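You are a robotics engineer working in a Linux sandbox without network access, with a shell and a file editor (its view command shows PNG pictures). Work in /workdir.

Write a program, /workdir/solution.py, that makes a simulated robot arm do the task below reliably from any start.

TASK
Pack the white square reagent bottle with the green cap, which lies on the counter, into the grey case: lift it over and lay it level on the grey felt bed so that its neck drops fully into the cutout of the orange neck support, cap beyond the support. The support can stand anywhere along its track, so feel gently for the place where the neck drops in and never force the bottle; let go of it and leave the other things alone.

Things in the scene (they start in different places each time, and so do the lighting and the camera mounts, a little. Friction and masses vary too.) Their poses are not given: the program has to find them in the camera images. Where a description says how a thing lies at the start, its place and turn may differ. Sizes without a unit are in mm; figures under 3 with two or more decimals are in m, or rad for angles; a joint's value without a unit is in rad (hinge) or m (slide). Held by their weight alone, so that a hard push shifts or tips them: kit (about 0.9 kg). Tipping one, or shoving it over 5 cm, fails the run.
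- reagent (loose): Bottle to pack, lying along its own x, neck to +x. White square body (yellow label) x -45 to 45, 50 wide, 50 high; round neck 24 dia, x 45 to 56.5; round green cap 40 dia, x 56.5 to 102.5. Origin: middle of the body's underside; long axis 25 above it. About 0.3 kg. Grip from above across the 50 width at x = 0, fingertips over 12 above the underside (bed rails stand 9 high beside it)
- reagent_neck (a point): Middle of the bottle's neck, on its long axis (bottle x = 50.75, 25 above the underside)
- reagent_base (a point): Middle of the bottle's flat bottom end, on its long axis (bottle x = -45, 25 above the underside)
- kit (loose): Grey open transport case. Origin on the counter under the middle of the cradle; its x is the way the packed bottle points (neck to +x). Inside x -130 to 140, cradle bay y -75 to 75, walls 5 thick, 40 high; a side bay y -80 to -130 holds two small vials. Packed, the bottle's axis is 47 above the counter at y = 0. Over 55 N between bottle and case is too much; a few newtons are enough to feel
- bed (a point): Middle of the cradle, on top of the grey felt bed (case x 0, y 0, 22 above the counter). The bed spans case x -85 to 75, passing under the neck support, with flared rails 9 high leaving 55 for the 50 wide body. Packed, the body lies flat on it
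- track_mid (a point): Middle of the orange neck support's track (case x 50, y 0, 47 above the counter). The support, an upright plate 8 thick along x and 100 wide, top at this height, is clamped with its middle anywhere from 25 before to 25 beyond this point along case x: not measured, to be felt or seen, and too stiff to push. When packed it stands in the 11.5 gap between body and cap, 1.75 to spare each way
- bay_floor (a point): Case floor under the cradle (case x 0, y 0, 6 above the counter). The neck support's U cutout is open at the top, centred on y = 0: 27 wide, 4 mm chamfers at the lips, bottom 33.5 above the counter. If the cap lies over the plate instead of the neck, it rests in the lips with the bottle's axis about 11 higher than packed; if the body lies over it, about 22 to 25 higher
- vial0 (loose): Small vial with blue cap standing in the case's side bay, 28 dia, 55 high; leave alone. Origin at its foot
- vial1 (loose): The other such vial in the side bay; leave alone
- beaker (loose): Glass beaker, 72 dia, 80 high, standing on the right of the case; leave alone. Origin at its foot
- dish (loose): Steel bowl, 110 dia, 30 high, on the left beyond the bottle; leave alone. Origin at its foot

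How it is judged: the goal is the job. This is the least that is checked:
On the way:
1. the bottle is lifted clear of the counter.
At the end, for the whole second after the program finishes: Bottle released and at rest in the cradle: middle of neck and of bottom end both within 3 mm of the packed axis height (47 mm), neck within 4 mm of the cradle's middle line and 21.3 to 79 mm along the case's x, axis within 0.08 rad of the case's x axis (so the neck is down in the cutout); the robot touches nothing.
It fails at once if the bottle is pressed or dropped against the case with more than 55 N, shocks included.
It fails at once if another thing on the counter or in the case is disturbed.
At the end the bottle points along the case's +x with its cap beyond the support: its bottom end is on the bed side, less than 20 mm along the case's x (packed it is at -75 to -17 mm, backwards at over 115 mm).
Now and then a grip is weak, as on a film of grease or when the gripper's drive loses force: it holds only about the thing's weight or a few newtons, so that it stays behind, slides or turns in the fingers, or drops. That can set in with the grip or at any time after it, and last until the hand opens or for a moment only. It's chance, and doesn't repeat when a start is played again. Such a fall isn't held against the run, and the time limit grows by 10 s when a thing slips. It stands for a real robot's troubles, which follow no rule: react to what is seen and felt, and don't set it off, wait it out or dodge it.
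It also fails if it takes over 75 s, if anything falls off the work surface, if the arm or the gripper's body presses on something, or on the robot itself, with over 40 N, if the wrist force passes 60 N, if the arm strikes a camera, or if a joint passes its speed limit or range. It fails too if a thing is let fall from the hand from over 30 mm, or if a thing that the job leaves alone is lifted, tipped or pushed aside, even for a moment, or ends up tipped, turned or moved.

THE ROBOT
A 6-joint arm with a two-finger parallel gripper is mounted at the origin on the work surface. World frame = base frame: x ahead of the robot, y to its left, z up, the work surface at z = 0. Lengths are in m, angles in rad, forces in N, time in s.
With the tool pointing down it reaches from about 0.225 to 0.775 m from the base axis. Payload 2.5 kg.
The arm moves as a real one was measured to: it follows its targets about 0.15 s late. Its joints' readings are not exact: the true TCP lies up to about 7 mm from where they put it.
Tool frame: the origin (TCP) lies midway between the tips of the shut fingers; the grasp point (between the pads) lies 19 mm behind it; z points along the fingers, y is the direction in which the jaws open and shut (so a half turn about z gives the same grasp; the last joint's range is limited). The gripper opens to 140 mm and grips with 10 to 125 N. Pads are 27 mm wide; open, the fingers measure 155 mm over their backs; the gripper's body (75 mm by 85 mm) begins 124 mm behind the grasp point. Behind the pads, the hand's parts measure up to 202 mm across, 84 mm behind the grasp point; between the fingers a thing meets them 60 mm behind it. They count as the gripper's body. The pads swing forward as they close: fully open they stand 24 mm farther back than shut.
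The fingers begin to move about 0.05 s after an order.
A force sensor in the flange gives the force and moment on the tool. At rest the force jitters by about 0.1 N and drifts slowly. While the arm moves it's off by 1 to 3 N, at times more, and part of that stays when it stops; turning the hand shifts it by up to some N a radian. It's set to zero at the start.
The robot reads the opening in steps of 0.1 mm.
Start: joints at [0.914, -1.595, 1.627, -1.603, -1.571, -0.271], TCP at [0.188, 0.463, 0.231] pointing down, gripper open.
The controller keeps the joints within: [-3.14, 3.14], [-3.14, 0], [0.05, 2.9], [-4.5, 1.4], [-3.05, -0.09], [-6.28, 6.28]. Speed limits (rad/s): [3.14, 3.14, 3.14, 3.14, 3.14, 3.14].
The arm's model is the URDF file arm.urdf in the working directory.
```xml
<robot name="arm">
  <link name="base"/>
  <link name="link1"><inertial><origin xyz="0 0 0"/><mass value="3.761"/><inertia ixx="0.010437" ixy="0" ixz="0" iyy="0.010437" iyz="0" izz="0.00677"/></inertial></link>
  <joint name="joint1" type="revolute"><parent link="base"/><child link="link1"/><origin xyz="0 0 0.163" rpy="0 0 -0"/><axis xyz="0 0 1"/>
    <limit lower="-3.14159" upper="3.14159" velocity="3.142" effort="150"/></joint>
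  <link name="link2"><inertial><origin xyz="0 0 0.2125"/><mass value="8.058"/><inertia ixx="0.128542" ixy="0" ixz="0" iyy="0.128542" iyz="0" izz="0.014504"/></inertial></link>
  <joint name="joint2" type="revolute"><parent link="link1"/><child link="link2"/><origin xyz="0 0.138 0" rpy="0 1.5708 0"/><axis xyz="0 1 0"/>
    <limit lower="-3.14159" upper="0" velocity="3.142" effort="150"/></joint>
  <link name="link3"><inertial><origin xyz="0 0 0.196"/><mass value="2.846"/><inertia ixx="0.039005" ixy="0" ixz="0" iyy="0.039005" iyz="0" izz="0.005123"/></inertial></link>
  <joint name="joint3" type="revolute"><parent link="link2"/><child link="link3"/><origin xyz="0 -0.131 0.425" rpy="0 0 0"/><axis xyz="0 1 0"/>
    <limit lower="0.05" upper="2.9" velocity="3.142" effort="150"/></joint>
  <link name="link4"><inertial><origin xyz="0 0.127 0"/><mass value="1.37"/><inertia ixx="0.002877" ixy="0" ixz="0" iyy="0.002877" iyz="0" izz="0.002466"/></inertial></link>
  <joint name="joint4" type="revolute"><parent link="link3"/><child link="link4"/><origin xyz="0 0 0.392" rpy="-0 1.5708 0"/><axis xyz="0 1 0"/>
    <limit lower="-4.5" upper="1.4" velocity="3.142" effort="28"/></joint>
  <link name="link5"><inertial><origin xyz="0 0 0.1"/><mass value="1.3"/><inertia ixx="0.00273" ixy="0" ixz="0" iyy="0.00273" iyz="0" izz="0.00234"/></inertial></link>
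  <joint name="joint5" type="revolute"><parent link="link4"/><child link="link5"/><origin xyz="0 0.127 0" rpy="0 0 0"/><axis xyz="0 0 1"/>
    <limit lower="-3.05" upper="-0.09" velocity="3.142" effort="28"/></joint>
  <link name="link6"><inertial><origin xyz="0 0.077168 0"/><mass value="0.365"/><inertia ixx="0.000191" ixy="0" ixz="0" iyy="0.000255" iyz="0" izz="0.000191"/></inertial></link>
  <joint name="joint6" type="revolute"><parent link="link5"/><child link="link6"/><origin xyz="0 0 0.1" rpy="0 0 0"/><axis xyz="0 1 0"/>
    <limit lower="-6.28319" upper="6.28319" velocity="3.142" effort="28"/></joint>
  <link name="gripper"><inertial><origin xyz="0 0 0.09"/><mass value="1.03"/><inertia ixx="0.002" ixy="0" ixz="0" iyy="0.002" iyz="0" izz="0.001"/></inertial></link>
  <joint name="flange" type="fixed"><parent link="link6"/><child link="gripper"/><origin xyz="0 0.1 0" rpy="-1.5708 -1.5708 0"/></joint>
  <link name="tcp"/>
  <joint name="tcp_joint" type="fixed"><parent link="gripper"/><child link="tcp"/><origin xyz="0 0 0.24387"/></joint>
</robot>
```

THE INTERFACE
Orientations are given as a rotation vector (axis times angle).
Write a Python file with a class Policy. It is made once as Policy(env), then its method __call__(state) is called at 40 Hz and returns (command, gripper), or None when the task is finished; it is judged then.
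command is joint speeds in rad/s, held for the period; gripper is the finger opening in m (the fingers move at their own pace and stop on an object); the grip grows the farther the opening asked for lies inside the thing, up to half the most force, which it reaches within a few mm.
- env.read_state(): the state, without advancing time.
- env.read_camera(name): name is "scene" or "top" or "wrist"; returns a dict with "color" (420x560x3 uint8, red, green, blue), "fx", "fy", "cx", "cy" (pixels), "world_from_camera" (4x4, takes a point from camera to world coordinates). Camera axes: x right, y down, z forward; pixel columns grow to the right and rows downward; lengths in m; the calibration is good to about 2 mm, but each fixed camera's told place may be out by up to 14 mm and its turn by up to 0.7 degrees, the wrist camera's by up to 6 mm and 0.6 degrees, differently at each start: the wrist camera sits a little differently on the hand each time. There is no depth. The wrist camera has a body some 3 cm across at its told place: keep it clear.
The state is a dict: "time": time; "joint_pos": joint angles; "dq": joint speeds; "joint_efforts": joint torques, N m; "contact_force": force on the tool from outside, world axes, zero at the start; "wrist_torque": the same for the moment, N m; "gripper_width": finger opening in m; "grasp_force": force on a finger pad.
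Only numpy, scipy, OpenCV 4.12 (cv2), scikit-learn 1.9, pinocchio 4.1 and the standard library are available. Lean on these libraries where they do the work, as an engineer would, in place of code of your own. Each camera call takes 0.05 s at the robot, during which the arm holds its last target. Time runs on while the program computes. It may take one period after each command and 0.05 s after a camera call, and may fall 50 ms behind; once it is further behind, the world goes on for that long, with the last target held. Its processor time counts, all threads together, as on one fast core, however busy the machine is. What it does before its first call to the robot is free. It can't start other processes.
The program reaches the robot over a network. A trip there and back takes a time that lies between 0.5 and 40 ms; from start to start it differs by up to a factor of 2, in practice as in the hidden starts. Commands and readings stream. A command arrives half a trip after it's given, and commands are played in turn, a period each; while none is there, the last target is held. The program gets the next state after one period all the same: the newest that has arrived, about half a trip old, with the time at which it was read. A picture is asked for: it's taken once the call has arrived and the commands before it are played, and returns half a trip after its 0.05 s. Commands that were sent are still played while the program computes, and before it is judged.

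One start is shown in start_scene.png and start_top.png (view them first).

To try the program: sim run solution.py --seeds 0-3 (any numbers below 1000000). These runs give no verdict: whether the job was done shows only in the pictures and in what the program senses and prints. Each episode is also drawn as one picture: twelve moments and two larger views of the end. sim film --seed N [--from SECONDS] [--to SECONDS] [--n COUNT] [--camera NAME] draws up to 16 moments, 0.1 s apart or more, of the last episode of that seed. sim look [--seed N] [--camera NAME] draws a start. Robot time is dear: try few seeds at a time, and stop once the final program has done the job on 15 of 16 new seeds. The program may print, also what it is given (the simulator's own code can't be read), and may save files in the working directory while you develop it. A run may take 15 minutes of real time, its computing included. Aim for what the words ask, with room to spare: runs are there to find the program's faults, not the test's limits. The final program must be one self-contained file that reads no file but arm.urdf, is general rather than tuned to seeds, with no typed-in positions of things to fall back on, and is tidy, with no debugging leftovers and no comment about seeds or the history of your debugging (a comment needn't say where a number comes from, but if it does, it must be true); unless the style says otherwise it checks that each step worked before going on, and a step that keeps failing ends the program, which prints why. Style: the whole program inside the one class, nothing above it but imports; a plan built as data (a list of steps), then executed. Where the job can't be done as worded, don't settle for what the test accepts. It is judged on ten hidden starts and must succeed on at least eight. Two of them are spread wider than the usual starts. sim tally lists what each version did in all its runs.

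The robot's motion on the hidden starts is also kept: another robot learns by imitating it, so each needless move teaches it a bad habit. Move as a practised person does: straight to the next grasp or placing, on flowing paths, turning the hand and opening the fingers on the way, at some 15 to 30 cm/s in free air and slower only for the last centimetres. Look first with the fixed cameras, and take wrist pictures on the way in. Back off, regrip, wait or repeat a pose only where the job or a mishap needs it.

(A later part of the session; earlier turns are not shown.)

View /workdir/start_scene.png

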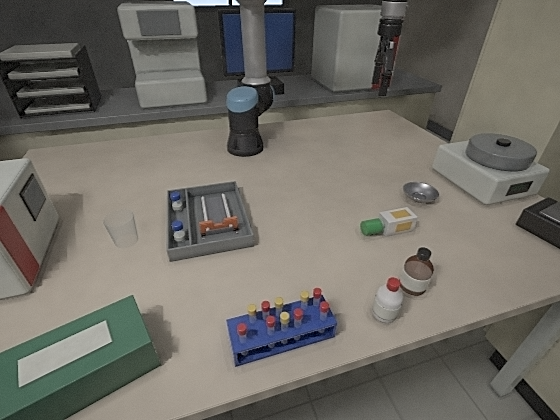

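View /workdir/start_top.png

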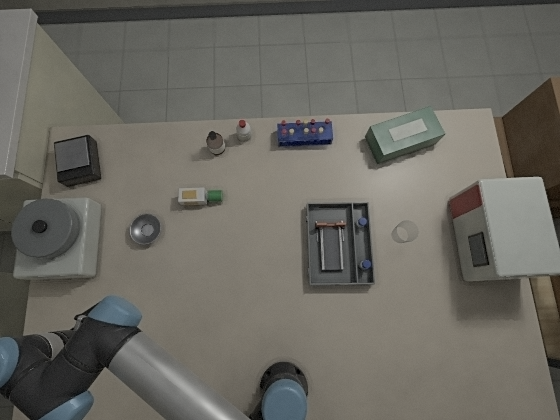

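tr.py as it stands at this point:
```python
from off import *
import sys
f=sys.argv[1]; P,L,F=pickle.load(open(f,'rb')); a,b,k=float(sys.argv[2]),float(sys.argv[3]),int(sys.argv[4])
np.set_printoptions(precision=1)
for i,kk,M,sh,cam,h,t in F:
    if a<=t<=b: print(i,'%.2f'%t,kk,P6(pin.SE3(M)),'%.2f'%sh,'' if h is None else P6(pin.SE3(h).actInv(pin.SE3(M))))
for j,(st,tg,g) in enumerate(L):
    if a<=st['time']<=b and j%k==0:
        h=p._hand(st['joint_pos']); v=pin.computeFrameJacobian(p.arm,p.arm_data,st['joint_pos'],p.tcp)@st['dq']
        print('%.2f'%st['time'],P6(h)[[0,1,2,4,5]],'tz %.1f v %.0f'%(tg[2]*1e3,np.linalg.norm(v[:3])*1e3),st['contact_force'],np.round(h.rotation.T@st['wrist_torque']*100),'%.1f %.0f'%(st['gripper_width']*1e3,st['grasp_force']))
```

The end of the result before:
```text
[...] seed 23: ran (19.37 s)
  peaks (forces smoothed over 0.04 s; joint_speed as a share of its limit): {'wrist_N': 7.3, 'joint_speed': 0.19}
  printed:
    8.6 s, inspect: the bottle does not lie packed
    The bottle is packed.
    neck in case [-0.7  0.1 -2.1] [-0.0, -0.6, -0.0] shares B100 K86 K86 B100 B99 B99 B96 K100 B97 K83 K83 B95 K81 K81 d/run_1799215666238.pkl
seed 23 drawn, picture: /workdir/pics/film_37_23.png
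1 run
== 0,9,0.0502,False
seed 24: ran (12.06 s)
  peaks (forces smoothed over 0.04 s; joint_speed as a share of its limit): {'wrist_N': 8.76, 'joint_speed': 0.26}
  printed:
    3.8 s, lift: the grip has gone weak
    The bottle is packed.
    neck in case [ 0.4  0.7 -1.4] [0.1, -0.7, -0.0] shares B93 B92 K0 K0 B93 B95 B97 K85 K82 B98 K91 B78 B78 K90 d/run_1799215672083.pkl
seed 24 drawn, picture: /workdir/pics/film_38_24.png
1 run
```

```bash
cd /workdir; sim run solution.py --seeds 100-107
```

```text
seed 100: ran (10.99 s)
  peaks (forces smoothed over 0.04 s; joint_speed as a share of its limit): {'wrist_N': 7.99, 'joint_speed': 0.78}
  printed:
    The bottle is packed.
seed 101: ran (10.92 s)
  peaks (forces smoothed over 0.04 s; joint_speed as a share of its limit): {'wrist_N': 7.32, 'joint_speed': 0.56}
  printed:
    The bottle is packed.
seed 102: ran (10.26 s)
  peaks (forces smoothed over 0.04 s; joint_speed as a share of its limit): {'wrist_N': 8.52, 'joint_speed': 0.47}
  printed:
    The bottle is packed.
seed 103: ran (10.51 s)
  peaks (forces smoothed over 0.04 s; joint_speed as a share of its limit): {'wrist_N': 9.33, 'joint_speed': 0.2}
  printed:
    The bottle is packed.
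seed 104: ran (9.89 s)
  peaks (forces smoothed over 0.04 s; joint_speed as a share of its limit): {'wrist_N': 9.19, 'joint_speed': 0.2}
  printed:
    The bottle is packed.
seed 105: ran (11.79 s)
  peaks (forces smoothed over 0.04 s; joint_speed as a share of its limit): {'wrist_N': 7.29, 'joint_speed': 0.17}
  printed:
    3.9 s, lift: the grip has gone weak
    The bottle is packed.
seed 106: ran (10.37 s)
  peaks (forces smoothed over 0.04 s; joint_speed as a share of its limit): {'wrist_N': 9.37, 'joint_speed': 0.63}
  printed:
    The bottle is packed.
seed 107: ran (10.58 s)
  peaks (forces smoothed over 0.04 s; joint_speed as a share of its limit): {'wrist_N': 5.48, 'joint_speed': 0.72}
  printed:
    The bottle is packed.
seed 100 drawn, picture: /workdir/pics/film_46_100.png
seed 101 drawn, picture: /workdir/pics/film_46_101.png
seed 102 drawn, picture: /workdir/pics/film_46_102.png
seed 103 drawn, picture: /workdir/pics/film_46_103.png
seed 104 drawn, picture: /workdir/pics/film_46_104.png
seed 105 drawn, picture: /workdir/pics/film_46_105.png
seed 106 drawn, picture: /workdir/pics/film_46_106.png
seed 107 drawn, picture: /workdir/pics/film_46_107.png
8 run
```

```bash
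cd /workdir; sim run solution.py --seeds 108-115 | grep -v drawn; python - <<'E'
import cv2,glob,numpy as np
I=[]
for s in range(100,116):
    im=cv2.imread(sorted(glob.glob(f'pics/film_*_{s}.png'))[-1])[675:1095,110:500].copy(); cv2.putText(im,str(s),(5,40),0,1,(0,0,255),2); I.append(cv2.resize(im,None,fx=1.2,fy=1.2))
cv2.imwrite('m.png',np.vstack([np.hstack(I[i:i+4]) for i in range(0,16,4)]))
E
```

View /workdir/m.png

```text
seed 108: ran (10.38 s)
  peaks (forces smoothed over 0.04 s; joint_speed as a share of its limit): {'wrist_N': 8.13, 'joint_speed': 0.44}
  printed:
    The bottle is packed.
seed 109: ran (10.66 s)
  peaks (forces smoothed over 0.04 s; joint_speed as a share of its limit): {'wrist_N': 8.07, 'joint_speed': 0.39}
  printed:
    The bottle is packed.
seed 110: ran (10.19 s)
  peaks (forces smoothed over 0.04 s; joint_speed as a share of its limit): {'wrist_N': 7.4, 'joint_speed': 0.39}
  printed:
    The bottle is packed.
seed 111: ran (10.89 s)
  peaks (forces smoothed over 0.04 s; joint_speed as a share of its limit): {'wrist_N': 8.14, 'joint_speed': 0.8}
  printed:
    The bottle is packed.
seed 112: ran (10.84 s)
  peaks (forces smoothed over 0.04 s; joint_speed as a share of its limit): {'wrist_N': 6.78, 'joint_speed': 0.38}
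  printed:
    The bottle is packed.
seed 113: ran (10.57 s)
  peaks (forces smoothed over 0.04 s; joint_speed as a share of its limit): {'wrist_N': 6.78, 'joint_speed': 0.49}
  printed:
    The bottle is packed.
seed 114: ran (9.66 s)
  peaks (forces smoothed over 0.04 s; joint_speed as a share of its limit): {'wrist_N': 9.55, 'joint_speed': 0.48}
  printed:
    The bottle is packed.
seed 115: ran (10.28 s)
  peaks (forces smoothed over 0.04 s; joint_speed as a share of its limit): {'wrist_N': 7.75, 'joint_speed': 0.47}
  printed:
    The bottle is packed.
8 run
```

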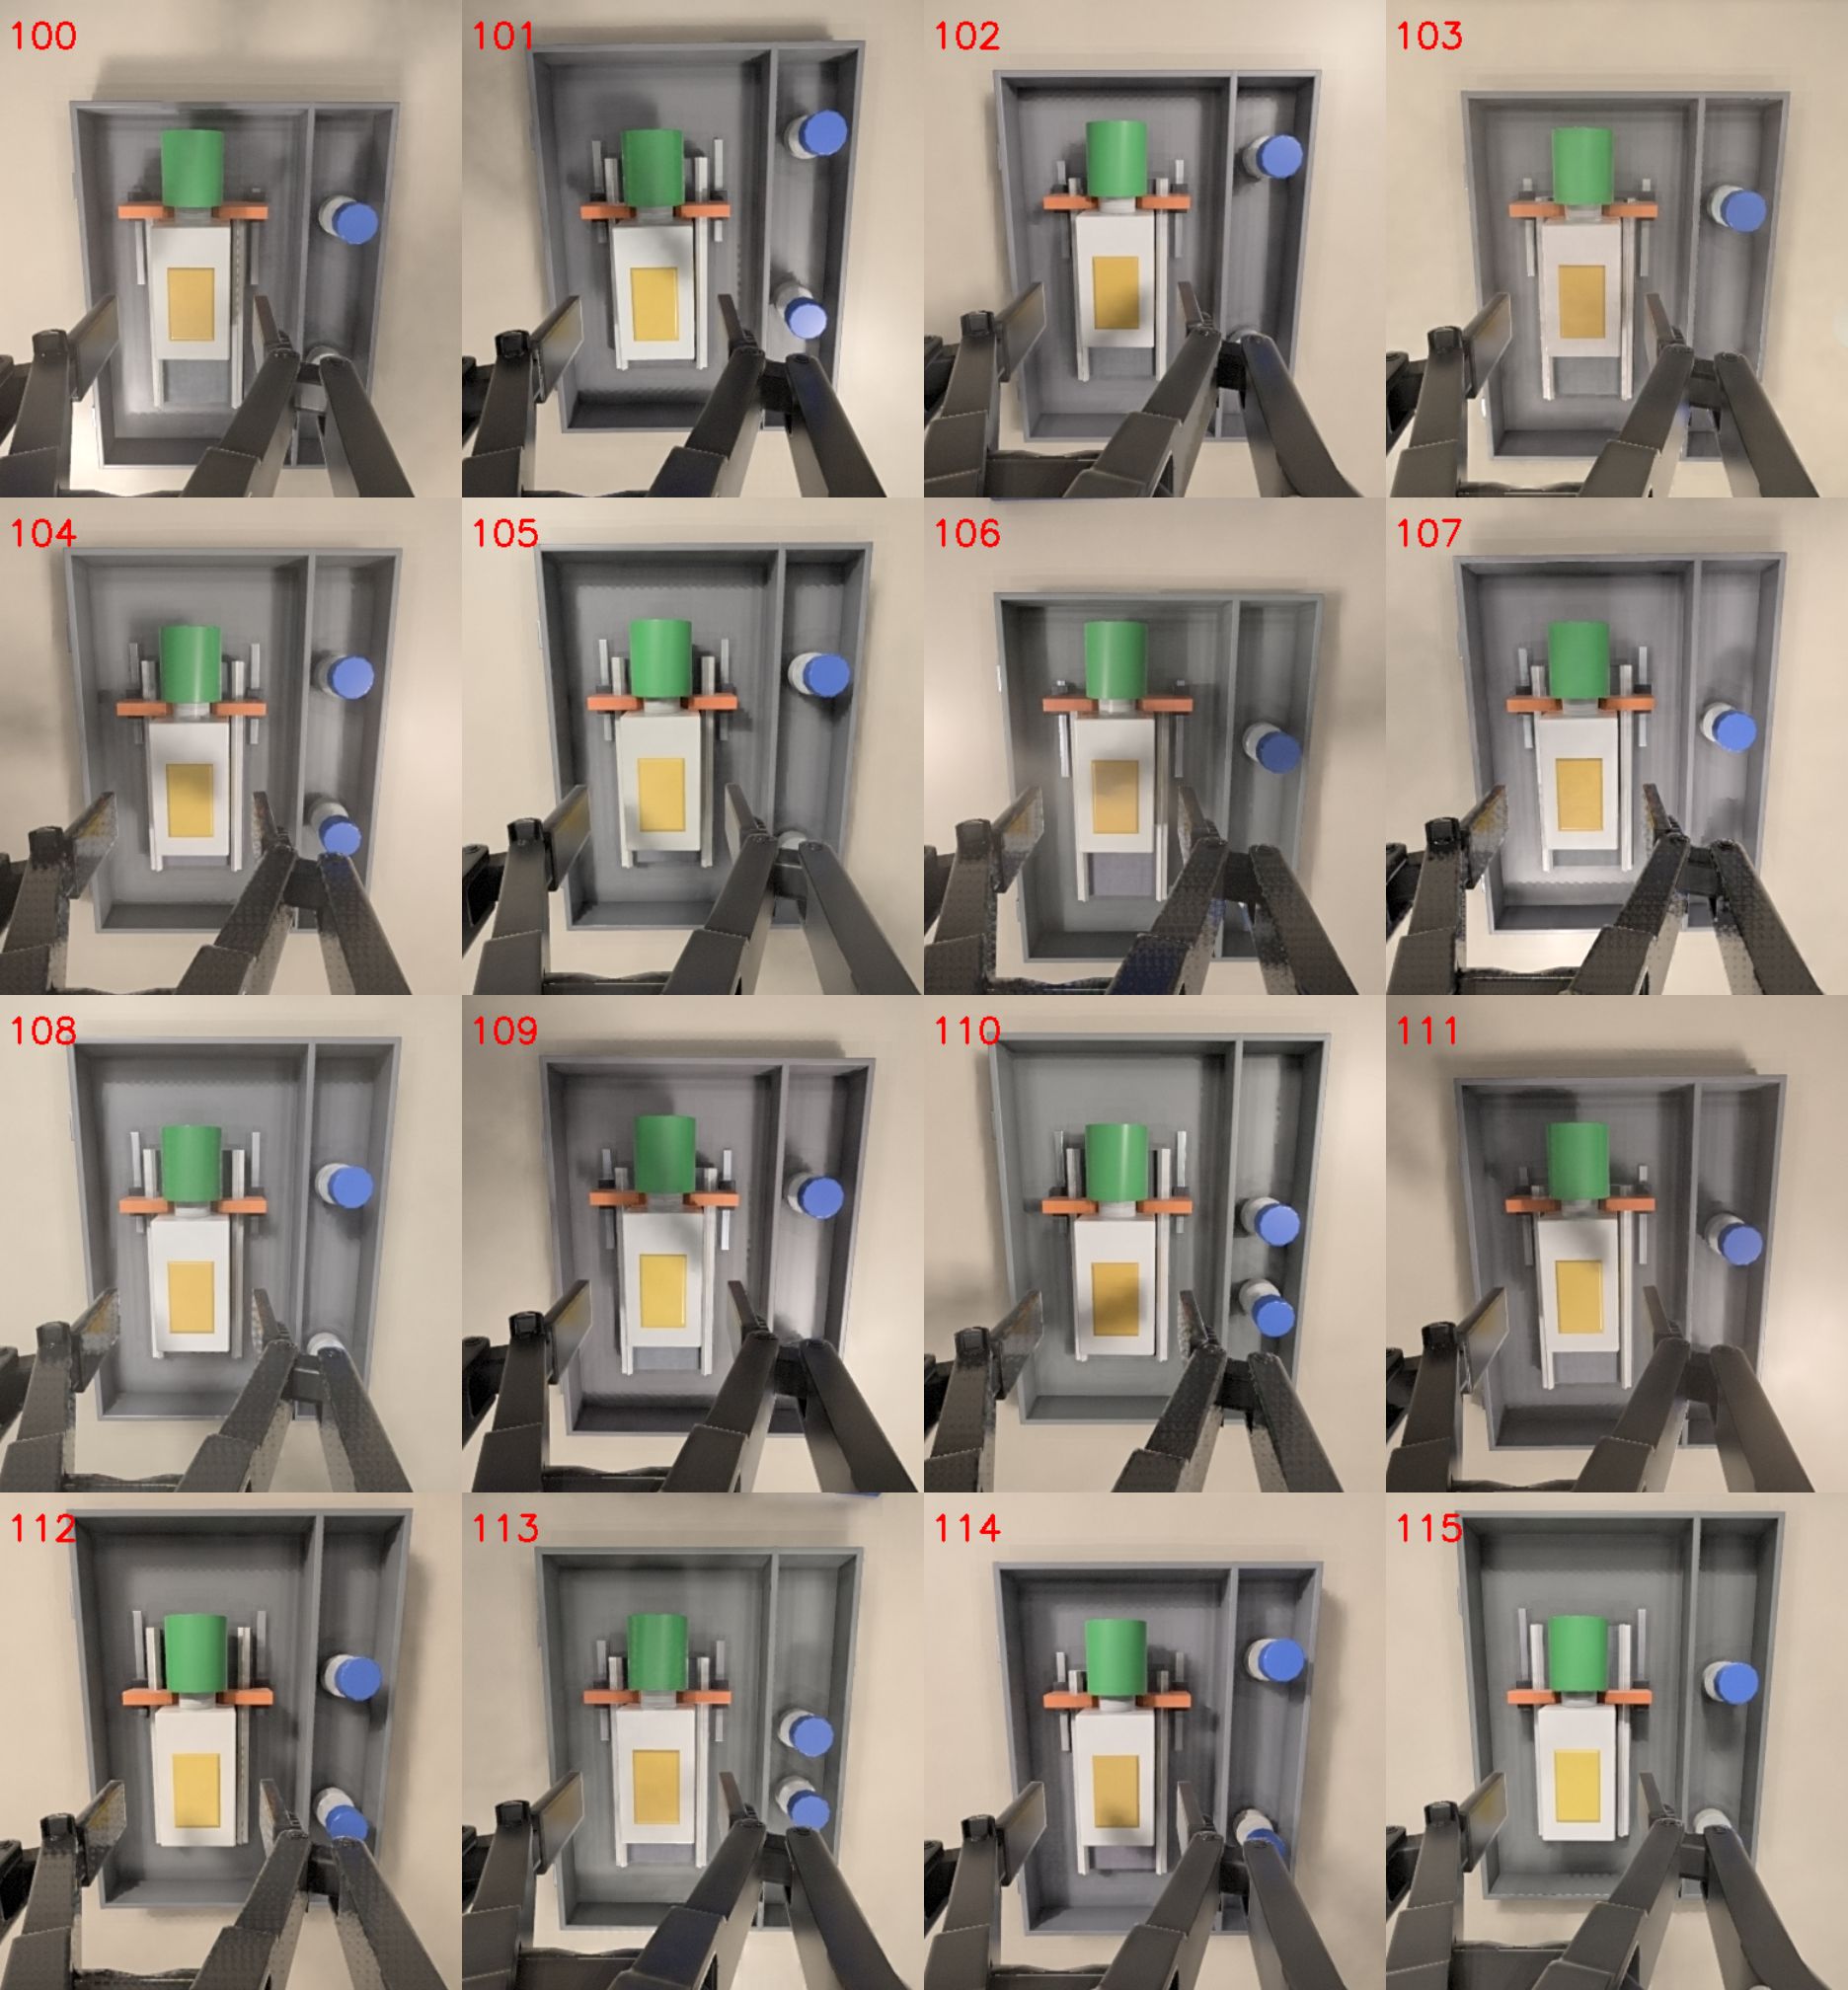

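```bash
cd /workdir; . inj.sh; inj 17 1.0,0.35,0.04993,True; sim tally solution.py | tail -8; sed -n '/def _advance/,$p' solution.py
```

```text
== 1.0,0.35,0.04993,True
seed 17: ran (20.07 s, 0.18 s of it while the program computed)
  peaks (forces smoothed over 0.04 s; joint_speed as a share of its limit): {'wrist_N': 9.74, 'joint_speed': 0.4}
  printed:
    5.2 s, carry: the bottle has bumped into something
    The bottle is packed.
    neck in case [ 0.3  0.3 -1.5] [-0.0, -0.8, 0.2] shares B18 K96 B96 K54 K58 B99 B98 B97 B92 K98 B96 K96 B99 K98 d/run_1799215766481.pkl
seed 17 drawn, picture: /workdir/pics/film_55_17.png
1 run
version 19, dev.py: 1 runs, on seeds 22; peak wrist force 10 N, highest fall 56 mm, largest shift of a thing to be left alone 0 mm
version 20, dev.py: 1 runs, on seeds 20; peak wrist force 8 N, highest fall 61 mm, largest shift of a thing to be left alone 0 mm
version 21, dev.py: 1 runs, on seeds 21; peak wrist force 7 N, highest fall 57 mm, largest shift of a thing to be left alone 1 mm
version 22, dev.py: 1 runs, on seeds 22; peak wrist force 10 N, highest fall 56 mm, largest shift of a thing to be left alone 0 mm
version 23, dev.py: 1 runs, on seeds 23; peak wrist force 7 N, highest fall 1 mm, largest shift of a thing to be left alone 0 mm
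version 24, dev.py: 1 runs, on seeds 24; peak wrist force 9 N, highest fall 0 mm, largest shift of a thing to be left alone 0 mm
version 25, solution.py as it stands: 16 runs, on seeds 100-115; peak wrist force 10 N, highest fall 0 mm, largest shift of a thing to be left alone 0 mm
version 26, dev.py: 1 runs, on seeds 17; peak wrist force 10 N, highest fall 0 mm, largest shift of a thing to be left alone 6 mm
    def _advance(self):
        """The command for the next period."""
        self.clock += self.PERIOD
        target = np.array([path(self.clock - start) if self.clock < end else goal
                           for (path, start, end), goal in zip(self.paths, self.goal)], float)
        self.velocity, self.target = (target - self.target) / self.PERIOD, target
        tool, joints = self._tool(target), self.joints.copy()
        for _ in range(2):
            error = pin.log6(self._hand(joints).actInv(tool)).vector
            jacobian = pin.computeFrameJacobian(self.arm, self.arm_data, joints, self.tcp)
            joints += np.linalg.solve(jacobian.T @ jacobian + 1e-5 * np.eye(6), jacobian.T @ error)
        joints = np.clip(joints, self.arm.lowerPositionLimit + 0.02, self.arm.upperPositionLimit - 0.02)
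        speeds = (joints - self.joints) / self.PERIOD
        speeds /= max(1.0, np.abs(speeds).max() / self.JOINT_SPEED)
        self.joints += speeds * self.PERIOD
        return speeds, self.opening

    def _travel_time(self, pose, shortest=0.5):
        step = pose - self.target
        distance, turn = np.linalg.norm(step[:2]), np.abs(step[3:]).max()
        return max(shortest, distance / self.TRAVEL_SPEED, np.sqrt(5 * distance),
                   turn / self.TURN_SPEED, np.sqrt(turn))

    def _time_left(self, axes=range(6)):
        return max(0.0, *(self.paths[axis][2] - self.clock for axis in axes))

    def _near_goal(self, distance, turn):
        gap = self.goal - self._coordinates(self._hand(), self.target[self.YAW])
        return np.linalg.norm(gap[:2]) < distance and abs(gap[self.YAW]) < turn

    def _arrived(self, tolerance):
        close = np.linalg.norm(self.goal[:3] - self._hand().translation) < tolerance
        return self._time_left() == 0 and (close or self.clock > max(end for _, _, end in self.paths) + 0.6)

    def _until(self, done, timeout=6.0, watch=lambda: None):
        """Keeps moving until `done()`, calling `watch()` every period."""
        deadline = self.clock + timeout
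        while not done() and self.clock < deadline:
            yield self._advance()
            watch()

    def _wait(self, duration):
        yield from self._until(lambda: False, duration - 1e-6)

    def _halt(self):
        """Brakes gently, except for a descent, which ends at once: the bottle may lie below."""
        if self.velocity[self.Z] < 0:
            self.target[self.Z], self.velocity[self.Z] = self._hand().translation[2], 0.0
        self._aim(self.target + self.velocity * 0.1, 0.2 if self.velocity.any() else 0.0)
        yield from self._until(lambda: self._arrived(0.003))

    def _hold_here(self):
        """Gives up the way by which the target runs ahead of the arm, to press no further."""
        self.target = self._coordinates(self._hand(), self.target[self.YAW])
        self.goal, self.velocity = self.target.copy(), np.zeros(6)
        self.paths = [(None, 0.0, self.clock)] * 6

    def _feel_down(self, expected, overshoot=0.005):
        """Lowers the hand until something bears it up, or to `overshoot` below `expected`."""
        forces, floor = [self.state["contact_force"][2]], expected - overshoot
        deadline = self.clock + (self.target[self.Z] - floor) / self.LANDING_SPEED + 1.0
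        while self._hand().translation[2] > floor + 0.0005 and self.clock < deadline:
            speed = self.FEEL_SPEED if self.target[self.Z] > expected + 0.002 else self.LANDING_SPEED
            self.goal[self.Z] = max(floor - 0.001, self.target[self.Z] - speed * self.PERIOD)
            self.paths[self.Z] = (None, 0.0, self.clock)
            yield self._advance()
            if self.held is not None:
                self._check_held()
            forces.append(self.state["contact_force"][2])
            if np.mean(forces[-2:]) - np.median(forces[-40:]) > self.TOUCH_FORCE:
                break
        self._hold_here()

    # ------------------------------------------------------------------ keeping track

    def _strayed(self):
        """Whether the bottle lies anywhere but at the free spot where it was first picked up."""
        return self.pickup is not None and not self._alike(self.bottle, self.pickup, 0.015, 0.15)

    @staticmethod
    def _alike(pose, other, distance, angle):
        difference = pin.log6(pose.actInv(other))
        return np.linalg.norm(difference.linear) < distance and np.linalg.norm(difference.angular) < angle

    def _check_held(self):
        if self.state["gripper_width"] < 0.043 and self.state["grasp_force"] < 3.0:
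            raise self.Setback("the bottle has left the fingers", "search")

    def _check_firm(self):
        self._check_held()
        if self.state["grasp_force"] < self.FIRM_GRIP:
            raise self.Setback("the grip has gone weak")

    def _check_carrying(self):
        self._check_firm()
        if np.linalg.norm(self.torques[-1] - np.median(self.torques, 0)) > self.BUMP_TORQUE:
            self._hold_here()
            raise self.Setback("the bottle has bumped into something")

    def _wrist_view(self):
        view = self._view(self.env.read_camera("wrist"))
        view.hand = view.pose * self.told_mount.inverse()
        view.pose = view.hand * self.mount
        half = self.state["gripper_width"] / 2
        for side in (1, -1):
            pad = (-0.015, 0.015), (side * (half - 0.001), side * (half + 0.01)), (-0.07, 0)
            links = (-0.02, 0.02), (side * (half - 0.002), side * (half + 0.045)), (-0.15, -0.065)
            self._hide(view, view.hand, pad)
            self._hide(view, view.hand, links)
        return view

    def _hide_bottle(self, view, bottle):
        self._hide(view, bottle, ((-0.047, 0.047), (-0.027, 0.027), (-0.025, 0.027)))
        self._hide(view, bottle, ((0.045, 0.105), (-0.022, 0.022), (-0.01, 0.015)))

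    def _track_bottle(self, search):
        spread = self.LEVEL if self.bottle.rotation[2, 2] > 0.999 else self.FREE
        bottle = self._best_fit(self._wrist_view(), self.bottle_edges, [self.bottle], spread, search)
        self.bottle = self.bottle if bottle is None else bottle
        return bottle is not None

    def _check_hold(self, view):
        """Measures the bottle's place in the hand, which must be much as it was."""
        bottle = self._best_fit(view, self.bottle_edges, [view.hand * self.held], self.IN_HAND, 0.004)
        if bottle is None or not self._alike(bottle, view.hand * self.held, 0.008, 0.09):
            raise self.Setback("the bottle has slipped in the fingers")
        self.held = view.hand.actInv(bottle)

    def _track_case(self, search, afresh=False):
        view = self._wrist_view()
        self._check_hold(view)
        self._hide_bottle(view, view.hand * self.held)
        case = self._best_fit(view, self.case_edges, [self.case], self.LEVEL, search)
        if case is None and afresh:
            case = self._find_case(view, self.LEVEL)
        self.case = self.case if case is None else case
        return case is not None

    def _is_packed(self, view, bottle):
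        self._hide_bottle(view, bottle)
        case = self._best_fit(view, self.case_edges, [self.case], self.LEVEL, 0.01)
        if case is None:
            return False
        lying = case.actInv(bottle)
        along, across, up = lying.act(np.array([self.NECK_X, 0, 0]))
        return max(abs(along), abs(across)) < 0.004 and -0.012 < up < 0.005 and lying.rotation[0, 0] > np.cos(0.07)

    # ------------------------------------------------------------------ finding things afresh

    @staticmethod
    def _hue_mask(view, weights, least):
        return np.uint8(view.image @ np.float32(weights) > least * view.image.sum(2) + 2)

    @staticmethod
    def _on_plane(view, pixels, height):
        rays = np.c_[(pixels - view.centre) / view.focal, np.ones(len(pixels))] @ view.pose.rotation.T
        eye = view.pose.translation
        return eye + rays * ((height - eye[2]) / np.minimum(rays[:, 2:], -1e-3))

    def _blobs(self, view, mask, height, areas):
        """Pixels of the blobs that lie within the arm's reach and have an area in the given range."""
        _, labels, stats, centres = cv2.connectedComponentsWithStats(mask)
        places = self._on_plane(view, centres[1:], height)
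        pixel_size = np.linalg.norm(places - view.pose.translation, axis=1) / view.focal[0]
        area = stats[1:, cv2.CC_STAT_AREA] * pixel_size ** 2
        reach = np.linalg.norm(places[:, :2], axis=1)
        likely = (area > areas[0]) & (area < areas[1]) & (reach > 0.18) & (reach < 0.88)
        return [np.argwhere(labels == 1 + i)[:, ::-1] for i in np.flatnonzero(likely)]

    def _best_fit(self, view, model, guesses, spread, search, least=GOOD_FIT):
        """The best fit from several guesses, or None if none finds `least` of its edges."""
        best, best_share = None, least
        for guess in guesses:
            pose, share = self._fit(view, model, guess, spread, search)
            if share < 0.9:
                pose, share = self._fit(view, model, pose, spread, search / 5)
            if share > best_share:
                best, best_share = pose, share
            if share > 0.85:
                break
        return best

    def _find_bottle(self, view, fallen=False):
        """Tries poses about each cap-sized green blob, first those that put the label on yellow.
        A bottle that has fallen need not lie level, nor on the counter."""
        heights, rolls, pitches = [self.HALF], [0.0], [0.0]
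        if fallen:
            heights, rolls, pitches = (0.025, 0.045, 0.065, 0.085), (0.0, -0.45, 0.45), np.linspace(-0.6, 0.6, 7)
        green = self._hue_mask(view, (-1, 1, 0), 0.06) & self._hue_mask(view, (0, 1, -1), 0.03)
        yellow = self._hue_mask(view, (0, 1, -1), 0.085) & self._hue_mask(view, (1, -0.9, 0), 0.0)
        outline = cv2.morphologyEx(yellow, cv2.MORPH_GRADIENT, np.ones((2, 2)))
        to_outline = cv2.distanceTransform(1 - outline, cv2.DIST_L2, 3)
        cap = np.array([np.mean(self.CAP_X), 0, 0])
        label = self.bottle_edges[self.bottle_edges[:, 2] > self.HALF + self.LABEL_RISE / 2, :3] - cap
        yaws = np.radians(np.arange(0, 360, 5))
        turns = Rotation.from_euler("xyz", list(product(rolls, pitches, yaws))).as_matrix()
        level = Rotation.from_euler("z", yaws[::3, None]).as_matrix()
        labelled, unlabelled = [], []
        for blob, height in product(self._blobs(view, green, self.HALF, (0.0006, 0.005)), heights):
            place = self._on_plane(view, blob.mean(0)[None], height)[0]
            pixels = self._project(view, pin.SE3.Identity(), place + label @ turns.transpose(0, 2, 1))
            misfit = self._sample(to_outline, pixels).mean(1)
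            dips = misfit == minimum_filter1d(misfit.reshape(-1, len(yaws)), 5, mode="wrap").ravel()
            best = np.argsort(np.where(dips, misfit, np.inf))[:3]
            labelled += [(misfit[i], pin.SE3(turns[i], place - turns[i] @ cap)) for i in best]
            if fallen and height < 0.05:
                unlabelled += [pin.SE3(turn, place - turn @ cap) for turn in level]
        labelled = [pose for _, pose in sorted(labelled, key=lambda guess: guess[0])[:12]]
        spread = self.FREE if fallen else self.ON_COUNTER
        return self._best_fit(view, self.bottle_edges, labelled + unlabelled, spread, 0.008)

    def _turned_in_fingers(self, angle):
        """The held bottle's pose in the hand if its cap has swung down by `angle` about the pads."""
        pads = self._shift(z=self.PAD_CENTRE)
        return pads * self._pitched(-angle) * pads.inverse() * self.held

    def _find_in_fingers(self, view):
        """The bottle's pose in the hand after it has slid or turned."""
        angles = (0.0, 0.15, -0.15, *np.arange(0.3, 1.3, 0.15), -0.3, -0.5)
        guesses = [view.hand * self._shift(z=slide) * self._turned_in_fingers(angle)
                   for angle in angles for slide in (0.0, 0.015)]
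        bottle = self._best_fit(view, self.bottle_edges, [self.bottle] + guesses, self.IN_HAND, 0.012)
        return None if bottle is None else view.hand.actInv(bottle)

    def _find_case(self, view, spread=ON_COUNTER):
        """Tries both ways round at each orange bar of about the support's length."""
        orange = self._hue_mask(view, (1, -1, 0), 0.05) & self._hue_mask(view, (1, -2, 1), -0.01)
        guesses = []
        for blob in self._blobs(view, cv2.dilate(orange, np.ones((3, 3))), self.PACKED_HEIGHT, (0.0006, 0.007)):
            points = np.float32(self._on_plane(view, blob, self.PACKED_HEIGHT - 0.005)[:, :2])
            if 0.08 < max(cv2.minAreaRect(points)[1]) < 0.14:
                middle, (_, across) = cv2.PCACompute(points, None)
                guesses += [pin.SE3(pin.rpy.rpyToMatrix(0.0, 0.0, np.arctan2(*(way * across[::-1]).tolist())),
                                    np.r_[middle[0].tolist(), self.PACKED_HEIGHT]) for way in (1, -1)]
        edges = np.vstack([self.case_edges, self.rail_edges])
        return self._best_fit(view, edges, guesses, spread, 0.012, least=0.5)

    # ------------------------------------------------------------------ edge models

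    def _edges(self, start, end, outward, faces, colour, creases=False, pitch=0.004):
        """Samples of one straight edge, as rows of: point, tangent, outward direction, the
        normals of the two faces that meet there, colour filter, whether it shows as a crease."""
        start, end = np.array(start, float), np.array(end, float)
        length = np.linalg.norm(end - start)
        count = max(1, round(length / pitch))
        points = np.linspace(start, end, 2 * count + 1)[1::2]
        rest = np.r_[(end - start) / length, outward, faces[0], faces[1], colour, creases]
        return np.c_[points, np.tile(rest, (count, 1))]

    def _rectangle(self, centre, half_u, half_v, colour, flat, pitch=0.004):
        """The outline of a flat patch, or of a box face whose normal is u x v."""
        centre, half_u, half_v = (np.array(a, float) for a in (centre, half_u, half_v))
        normal = np.cross(half_u, half_v)
        normal /= np.linalg.norm(normal)
        rows = []
        for side, along in ((half_u, half_v), (-half_u, half_v), (half_v, half_u), (-half_v, half_u)):
            out = side / np.linalg.norm(side)
            outward, other = (out, np.zeros(3)) if flat else (out + normal, out)
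            rows.append(self._edges(centre + side - along, centre + side + along, outward,
                                    (normal, other), colour, not flat, pitch))
        return np.vstack(rows)

    def _model_bottle(self):
        """Origin on the long axis in the middle of the body, neck to +x."""
        x = np.array([1.0, 0, 0])
        rows = []
        for normal in self._ring(4):
            across = np.cross(normal, x)
            rows.append(self._rectangle(self.HALF * normal, self.BODY_END * x, self.HALF * across,
                                        self.ANY, flat=False))
            rows.append(self._rectangle((self.HALF + self.LABEL_RISE) * normal + self.LABEL_X * x,
                                        self.LABEL_HALF[0] * x, self.LABEL_HALF[1] * across,
                                        self.YELLOW, flat=True))
        ring = self._ring(32)
        for before, here, after in zip(np.roll(ring, 1, 0), ring, np.roll(ring, -1, 0)):
            rim, next_rim = self.CAP_RADIUS * here, self.CAP_RADIUS * after
            rows.append(self._edges(rim + self.CAP_X[0] * x, rim + self.CAP_X[1] * x, here,
                                    (before + here, here + after), self.GREEN, pitch=0.003))
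            for end, way in zip(self.CAP_X, (-x, x)):
                rows.append(self._edges(rim + end * x, next_rim + end * x, way + (here + after) / 2,
                                        (way, here + after), self.GREEN))
        return np.vstack(rows)

    def _model_case(self):
        """Origin in the middle of the support's top edge, where the packed neck lies. The long
        walls are modelled only over the stretch they cover wherever the support stands."""
        up, y = np.array([0, 0, 1.0]), np.array([0, 1.0, 0])
        rows = [self._rectangle((0, side * 0.03375, 0), (0.004, 0, 0), (0, 0.01625, 0),
                                self.ORANGE, flat=True, pitch=0.0015) for side in (1, -1)]
        rows = [outline[np.abs(outline[:, 1]) > 0.021] for outline in rows]
        for wall in (0.0775, -0.0775, -0.1325):
            for side in (1, -1):
                edge = wall + side * 0.0025
                outer = edge > 0.079 or edge < -0.134
                rows.append(self._edges((-0.155, edge, -0.007), (0.065, edge, -0.007), side * y,
                                        (up, np.zeros(3)), self.ANY if outer else self.BRIGHT, pitch=0.007))
        return np.vstack(rows)

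    def _model_rails(self):
        """The bed's pale rails behind the support, which tell which way round the case stands."""
        return np.vstack([self._edges((-0.108, side * y, -0.016), (-0.012, side * y, -0.016), (0, side * out, 0),
                                      ((0, 0, 1), (0, 0, 0)), self.BRIGHT, pitch=0.003)
                          for side in (1, -1) for y, out in ((0.028, -1), (0.036, 1))])

    def _model_fingertips(self):
        """Outline of the fully open pads against the counter, in the tool frame."""
        rows = []
        for side in (1, -1):
            y, z, seen = side * 0.070, -0.024, ((0, 0, -1), (0, 0, 0))
            rows += [self._edges((-0.011, y, z), (0.011, y, z), (0, -side, 0), seen, self.DARK, pitch=0.002),
                     self._edges((0.0135, y + side * 0.001, z), (0.0135, y + side * 0.005, z), (1, 0, 0),
                                 seen, self.DARK, pitch=0.0005)]
        return np.vstack(rows)

    @staticmethod
    def _ring(count):
        angles = np.arange(count) * 2 * np.pi / count
        return np.c_[np.zeros(count), np.sin(angles), np.cos(angles)]

    # ------------------------------------------------------------------ vision

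    def _view(self, shot):
        return SimpleNamespace(
            image=cv2.GaussianBlur(shot["color"].astype(np.float32), (0, 0), 0.6),
            focal=np.array([shot["fx"], shot["fy"]]), centre=np.array([shot["cx"], shot["cy"]]),
            pose=pin.SE3(np.array(shot["world_from_camera"], float)),
            hidden=np.zeros(shot["color"].shape[:2], np.uint8), hand=None)

    @staticmethod
    def _project(view, pose, points):
        seen = view.pose.actInv(pose)
        local = points @ seen.rotation.T + seen.translation
        return local[..., :2] / np.maximum(local[..., 2:], 0.01) * view.focal + view.centre

    @staticmethod
    def _sample(image, pixels):
        return cv2.remap(image, pixels.astype(np.float32), None, cv2.INTER_LINEAR,
                         borderMode=cv2.BORDER_REPLICATE)

    def _hide(self, view, pose, box):
        """Marks the pixels covered by a box, given by its x, y and z ranges, as not to be used."""
        pixels = self._project(view, pose, np.array(list(product(*box))))
        cv2.fillConvexPoly(view.hidden, cv2.convexHull(np.int32(pixels)), 1)

    def _visible_edges(self, view, model, pose):
        """The samples that can be seen: points, pixels, outward image normals, colour filters."""
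        to_camera = pose.actInv(view.pose.translation) - model[:, :3]
        to_camera /= np.linalg.norm(to_camera, axis=1, keepdims=True)
        facing = [np.sum(to_camera * model[:, i:i + 3], 1) for i in (9, 12)]
        first, second = facing[0] > 0, facing[1] > 0
        flat, boxed = ~model[:, 12:15].any(1), model[:, 18] > 0
        grazing = (flat | boxed) & (np.maximum(*facing) < 0.25)
        keep = ((first ^ second) | (first & second & boxed)) & ~grazing
        rows, crease = model[keep], (first & second)[keep]
        pixels = self._project(view, pose, rows[:, :3])
        along, outward = (self._project(view, pose, rows[:, :3] + 1e-4 * rows[:, i:i + 3]) - pixels
                          for i in (3, 6))
        normals = along[:, ::-1] * [1, -1] / (np.linalg.norm(along, axis=1, keepdims=True) + 1e-12)
        normals *= np.where(np.sum(normals * outward, 1) < 0, -1, 1)[:, None]
        colours = np.where(crease[:, None], 0, rows[:, 15:18])
        keep = np.all((pixels > 3) & (pixels < np.array(view.hidden.shape[::-1]) - 4), 1)
        keep[keep] = view.hidden[tuple(np.int32(pixels[keep, ::-1]).T)] == 0
        return rows[keep, :3], pixels[keep], normals[keep], colours[keep]

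    def _edge_strength(self, view, pixels, normals, colours, reach):
        """How strongly each sample's edge shows at every pixel step along its normal."""
        steps = np.arange(-reach - 0.5, reach + 1)
        profile = self._sample(view.image, pixels[:, None] + normals[:, None] * steps[:, None])
        fall = profile[:, :-1] - profile[:, 1:]
        plain = np.linalg.norm(fall, axis=2) / 2
        filtered = np.maximum(np.einsum("nsc,nc->ns", fall, colours), 0)
        return np.where(colours.any(1)[:, None], filtered, plain)

    def _edge_jacobian(self, view, pose, points, pixels, normals):
        """Pixels that each edge sample moves along its normal per unit twist of the object."""
        seen = view.pose.actInv(pose)
        depth = points @ seen.rotation[2] + seen.translation[2]
        pull = np.c_[normals * view.focal, -np.sum(normals * (pixels - view.centre), 1)] / depth[:, None]
        pull = pull @ seen.rotation
        return np.c_[pull, np.cross(points, pull)]

    def _fit(self, view, model, guess, spread, search=0.0):
        """Fits an edge model to a picture. `spread` says how far each of the six pose coordinates
        is likely to be from `guess`; shifts of up to `search` along its x and y are tried first.
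        Returns the pose and the share of its edges that were found."""
        pose = guess.copy()
        for window in (3.0, 2.0, 1.5, 1.2):
            points, pixels, normals, colours = self._visible_edges(view, model, pose)
            if len(points) < 20:
                return guess, 0.0
            jacobian = self._edge_jacobian(view, pose, points, pixels, normals)
            reach = int(search * np.abs(jacobian[:, :2]).sum(1).max() + 2 * window + 2)
            strength = self._edge_strength(view, pixels, normals, colours, reach)
            clarity = strength / (strength + self.EDGE_CONTRAST)
            hued = colours.any(1) & (np.abs(colours.sum(1)) < 0.01)
            index, worth, expected = np.arange(len(points)), np.where(hued, 3.0, 1.0), np.zeros(len(points))
            if search:
                grid = np.linspace(-search, search, min(reach // 3, 12) * 2 + 1)
                shifts = np.einsum("sk,nk->sn", np.array(list(product(grid, grid))), jacobian[:, :2])
                spread_out = gaussian_filter1d(maximum_filter1d(clarity ** 2, 2 * (reach // 30) + 1), 1.0)
                votes = spread_out[index, np.int32(shifts + reach + 0.5)]
                expected, search = shifts[np.argmax(np.sum(votes * worth, 1))], 0.0
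            nearness = np.exp(-0.5 * ((np.arange(-reach, reach + 1) - expected[:, None]) / window) ** 2)
            peaks = (strength >= maximum_filter1d(strength, 3)) * clarity * nearness
            best = 1 + np.argmax(peaks[:, 1:-1], 1)
            left, middle, right = (strength[index, best + i] for i in (-1, 0, 1))
            bend = np.maximum(4 * middle - 2 * (left + right), 1e-6)
            offset = best - reach + np.clip((right - left) / bend, -0.5, 0.5)
            drift, error = pin.log6(guess.actInv(pose)).vector, offset - expected
            for _ in range(4):
                weight = np.sqrt(worth) * clarity[index, best] / (1 + (2 * error / window) ** 2)
                step = np.linalg.lstsq(np.vstack([jacobian * weight[:, None], np.diag(1 / np.array(spread))]),
                                       np.r_[offset * weight, -drift / spread], rcond=None)[0]
                error = offset - jacobian @ step
            pose = pose * pin.exp6(step)
        found = (np.abs(error) < 1.3) & (middle > self.EDGE_CONTRAST / 2)
        shares = [found[kind].mean() for kind in (hued, ~hued) if kind.any()]
        return pose, np.prod(shares) ** (1 / len(shares))
```

```bash
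cd /workdir; python tr.py d/run_1799215766481.pkl 4.7 5.7 2 | awk '/tz/ || / 0\.[89][0-9] /' | cut -c1-140; sim tally | cut -c1-190; sim film --seed 17 --from 4.8 --to 5.9 --n 12
```

```text
5 5.46 B [574.6 -81.1 111.8   1.   38.2  17.8] 0.87 [  -9.6   -1.3   22.7 -179.1  -38.2   -1.8]
5 5.46 B [574.6 -81.1 111.7   1.   38.2  17.8] 0.84 [  -9.7   -1.2   22.8 -179.1  -38.1   -1.9]
5 5.46 B [574.6 -81.1 111.9   1.1  38.3  17.8] 0.84 [  -9.6   -1.3   22.6 -178.9  -38.2   -1.9]
5 5.46 B [574.6 -81.1 112.    1.1  38.3  17.8] 0.85 [  -9.6   -1.3   22.5 -179.   -38.3   -1.8]
5 5.46 B [574.5 -81.1 111.6   1.1  38.2  17.8] 0.84 [  -9.7   -1.3   22.9 -179.   -38.1   -1.9]
5 5.46 B [574.8 -81.  112.6   1.2  38.5  17.8] 0.84 [  -9.5   -1.3   21.9 -178.9  -38.5   -1.8]
5 5.46 B [574.5 -81.  111.5   1.1  38.2  17.8] 0.84 [  -9.7   -1.3   23.  -178.9  -38.1   -1.8]
5 5.46 B [574.6 -81.  112.1   1.2  38.4  17.7] 0.82 [  -9.6   -1.3   22.4 -178.9  -38.3   -1.8]
5 5.46 B [574.5 -81.  111.6   1.2  38.2  17.8] 0.84 [  -9.7   -1.3   22.9 -178.9  -38.1   -1.8]
5 5.46 K [ 640.2 -157.    50.8    0.1   -0.    -6.7] 0.96 [  32.7   89.8   83.6 -179.9    0.1   22.6]
4.71 [574.1  55.1 119.1  -0.   60.6] tz 134.7 v 270 [ 2.5  2.  -2.1] [ 3.  3. -3.] 48.2 62
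4.76 [575.1  42.8 124.8  -0.   56.5] tz 135.0 v 275 [ 0.5  1.2 -2.3] [ 6.  3. -4.] 48.2 62
4.81 [576.2  29.6 129.1  -0.   52.1] tz 135.0 v 281 [ 0.3  1.4 -1.7] [ 4. -2. -3.] 48.2 62
4.86 [577.3  15.7 131.8  -0.   47.5] tz 135.0 v 285 [ 1.9  0.9 -0.3] [ 1. -2. -4.] 48.2 64
4.91 [578.4   1.4 133.2  -0.   42.8] tz 135.0 v 291 [ 3.1  1.7 -1. ] [-6. -6. -6.] 49.7 64
4.96 [579.5 -13.2 134.    0.   38. ] tz 135.0 v 292 [ 2.7  2.  -2.1] [12. -5. -8.] 50.0 64
5.01 [580.6 -27.8 134.4   0.   33.1] tz 135.0 v 298 [ 1.4  1.9 -2.3] [-5. -2. -3.] 50.0 64
5.06 [581.7 -42.4 134.6   0.   28.3] tz 135.0 v 290 [ 3.4  0.2 -1.5] [ 1.  6. -6.] 50.0 64
5.11 [582.8 -56.6 134.6   0.   23.6] tz 135.0 v 283 [ 1.9 -0.9 -1.6] [-8. -2. -6.] 50.0 64
5.16 [583.8 -70.4 134.8   0.   19. ] tz 135.0 v 270 [ 1.5 -2.  -1.2] [-12.  -3.  -9.] 50.0 64
5.21 [584.5 -82.9 134.5   0.   14.7] tz 134.7 v 252 [ 1.4  2.2 -0.1] [128.  -9. -33.] 50.0 64
5.26 [585.5 -93.3 134.8   0.   11.6] tz 134.7 v 108 [ 3.5 -9.5  8.4] [-136.  -47.   -5.] 47.1 64
5.31 [585.7 -92.6 135.   -0.   12.2] tz 134.7 v 108 [ 2.7 -2.8  6.2] [-71. -66.  -3.] 46.5 64
5.36 [585.  -86.7 134.7   0.   13.9] tz 134.7 v 113 [ 1.6  0.6 -2.2] [ 29. -24.  -9.] 46.5 64
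5.41 [584.5 -82.2 134.5   0.1  15.1] tz 134.7 v 67 [ 2.4  0.7 -1.9] [ 25.  -7. -12.] 46.5 64
5.46 [584.3 -79.7 134.5   0.1  15.9] tz 134.8 v 37 [ 2.3 -0.2 -2.1] [16. -3. -9.] 46.5 64
versions 1-14: 28 runs
version 15, dev.py: 1 runs, on seeds 18; peak wrist force 8 N, highest fall 0 mm, largest shift of a thing to be left alone 0 mm
version 16, dev.py: 1 runs, on seeds 20; peak wrist force 60 N, highest fall 61 mm, largest shift of a thing to be left alone 2 mm
version 17, dev.py: 1 runs, on seeds 20; peak wrist force 8 N, highest fall 1 mm, largest shift of a thing to be left alone 0 mm
version 18, dev.py: 1 runs, on seeds 21; peak wrist force 37 N, highest fall 4 mm, largest shift of a thing to be left alone 0 mm
version 19, dev.py: 1 runs, on seeds 22; peak wrist force 10 N, highest fall 56 mm, largest shift of a thing to be left alone 0 mm
version 20, dev.py: 1 runs, on seeds 20; peak wrist force 8 N, highest fall 61 mm, largest shift of a thing to be left alone 0 mm
version 21, dev.py: 1 runs, on seeds 21; peak wrist force 7 N, highest fall 57 mm, largest shift of a thing to be left alone 1 mm
version 22, dev.py: 1 runs, on seeds 22; peak wrist force 10 N, highest fall 56 mm, largest shift of a thing to be left alone 0 mm
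version 23, dev.py: 1 runs, on seeds 23; peak wrist force 7 N, highest fall 1 mm, largest shift of a thing to be left alone 0 mm
version 24, dev.py: 1 runs, on seeds 24; peak wrist force 9 N, highest fall 0 mm, largest shift of a thing to be left alone 0 mm
version 25, solution.py as it stands: 16 runs, on seeds 100-115; peak wrist force 10 N, highest fall 0 mm, largest shift of a thing to be left alone 0 mm
version 26, dev.py: 1 runs, on seeds 17; peak wrist force 10 N, highest fall 0 mm, largest shift of a thing to be left alone 6 mm
picture: /workdir/pics/part_4_17.png
```

```bash
cd /workdir; rm -rf d __pycache__ m.png t.py t2.py v.py ed.py ev.py ov.py off.py tr.py mont.py probe.py probe2.py dev.py inj.sh *.txt; ls; sim tally solution.py | grep "as it stands"
```

```text
arm.urdf
pics
solution.py
start_scene.png
start_top.png
version 25, solution.py as it stands: 16 runs, on seeds 100-115; peak wrist force 10 N, highest fall 0 mm, largest shift of a thing to be left alone 0 mm
```

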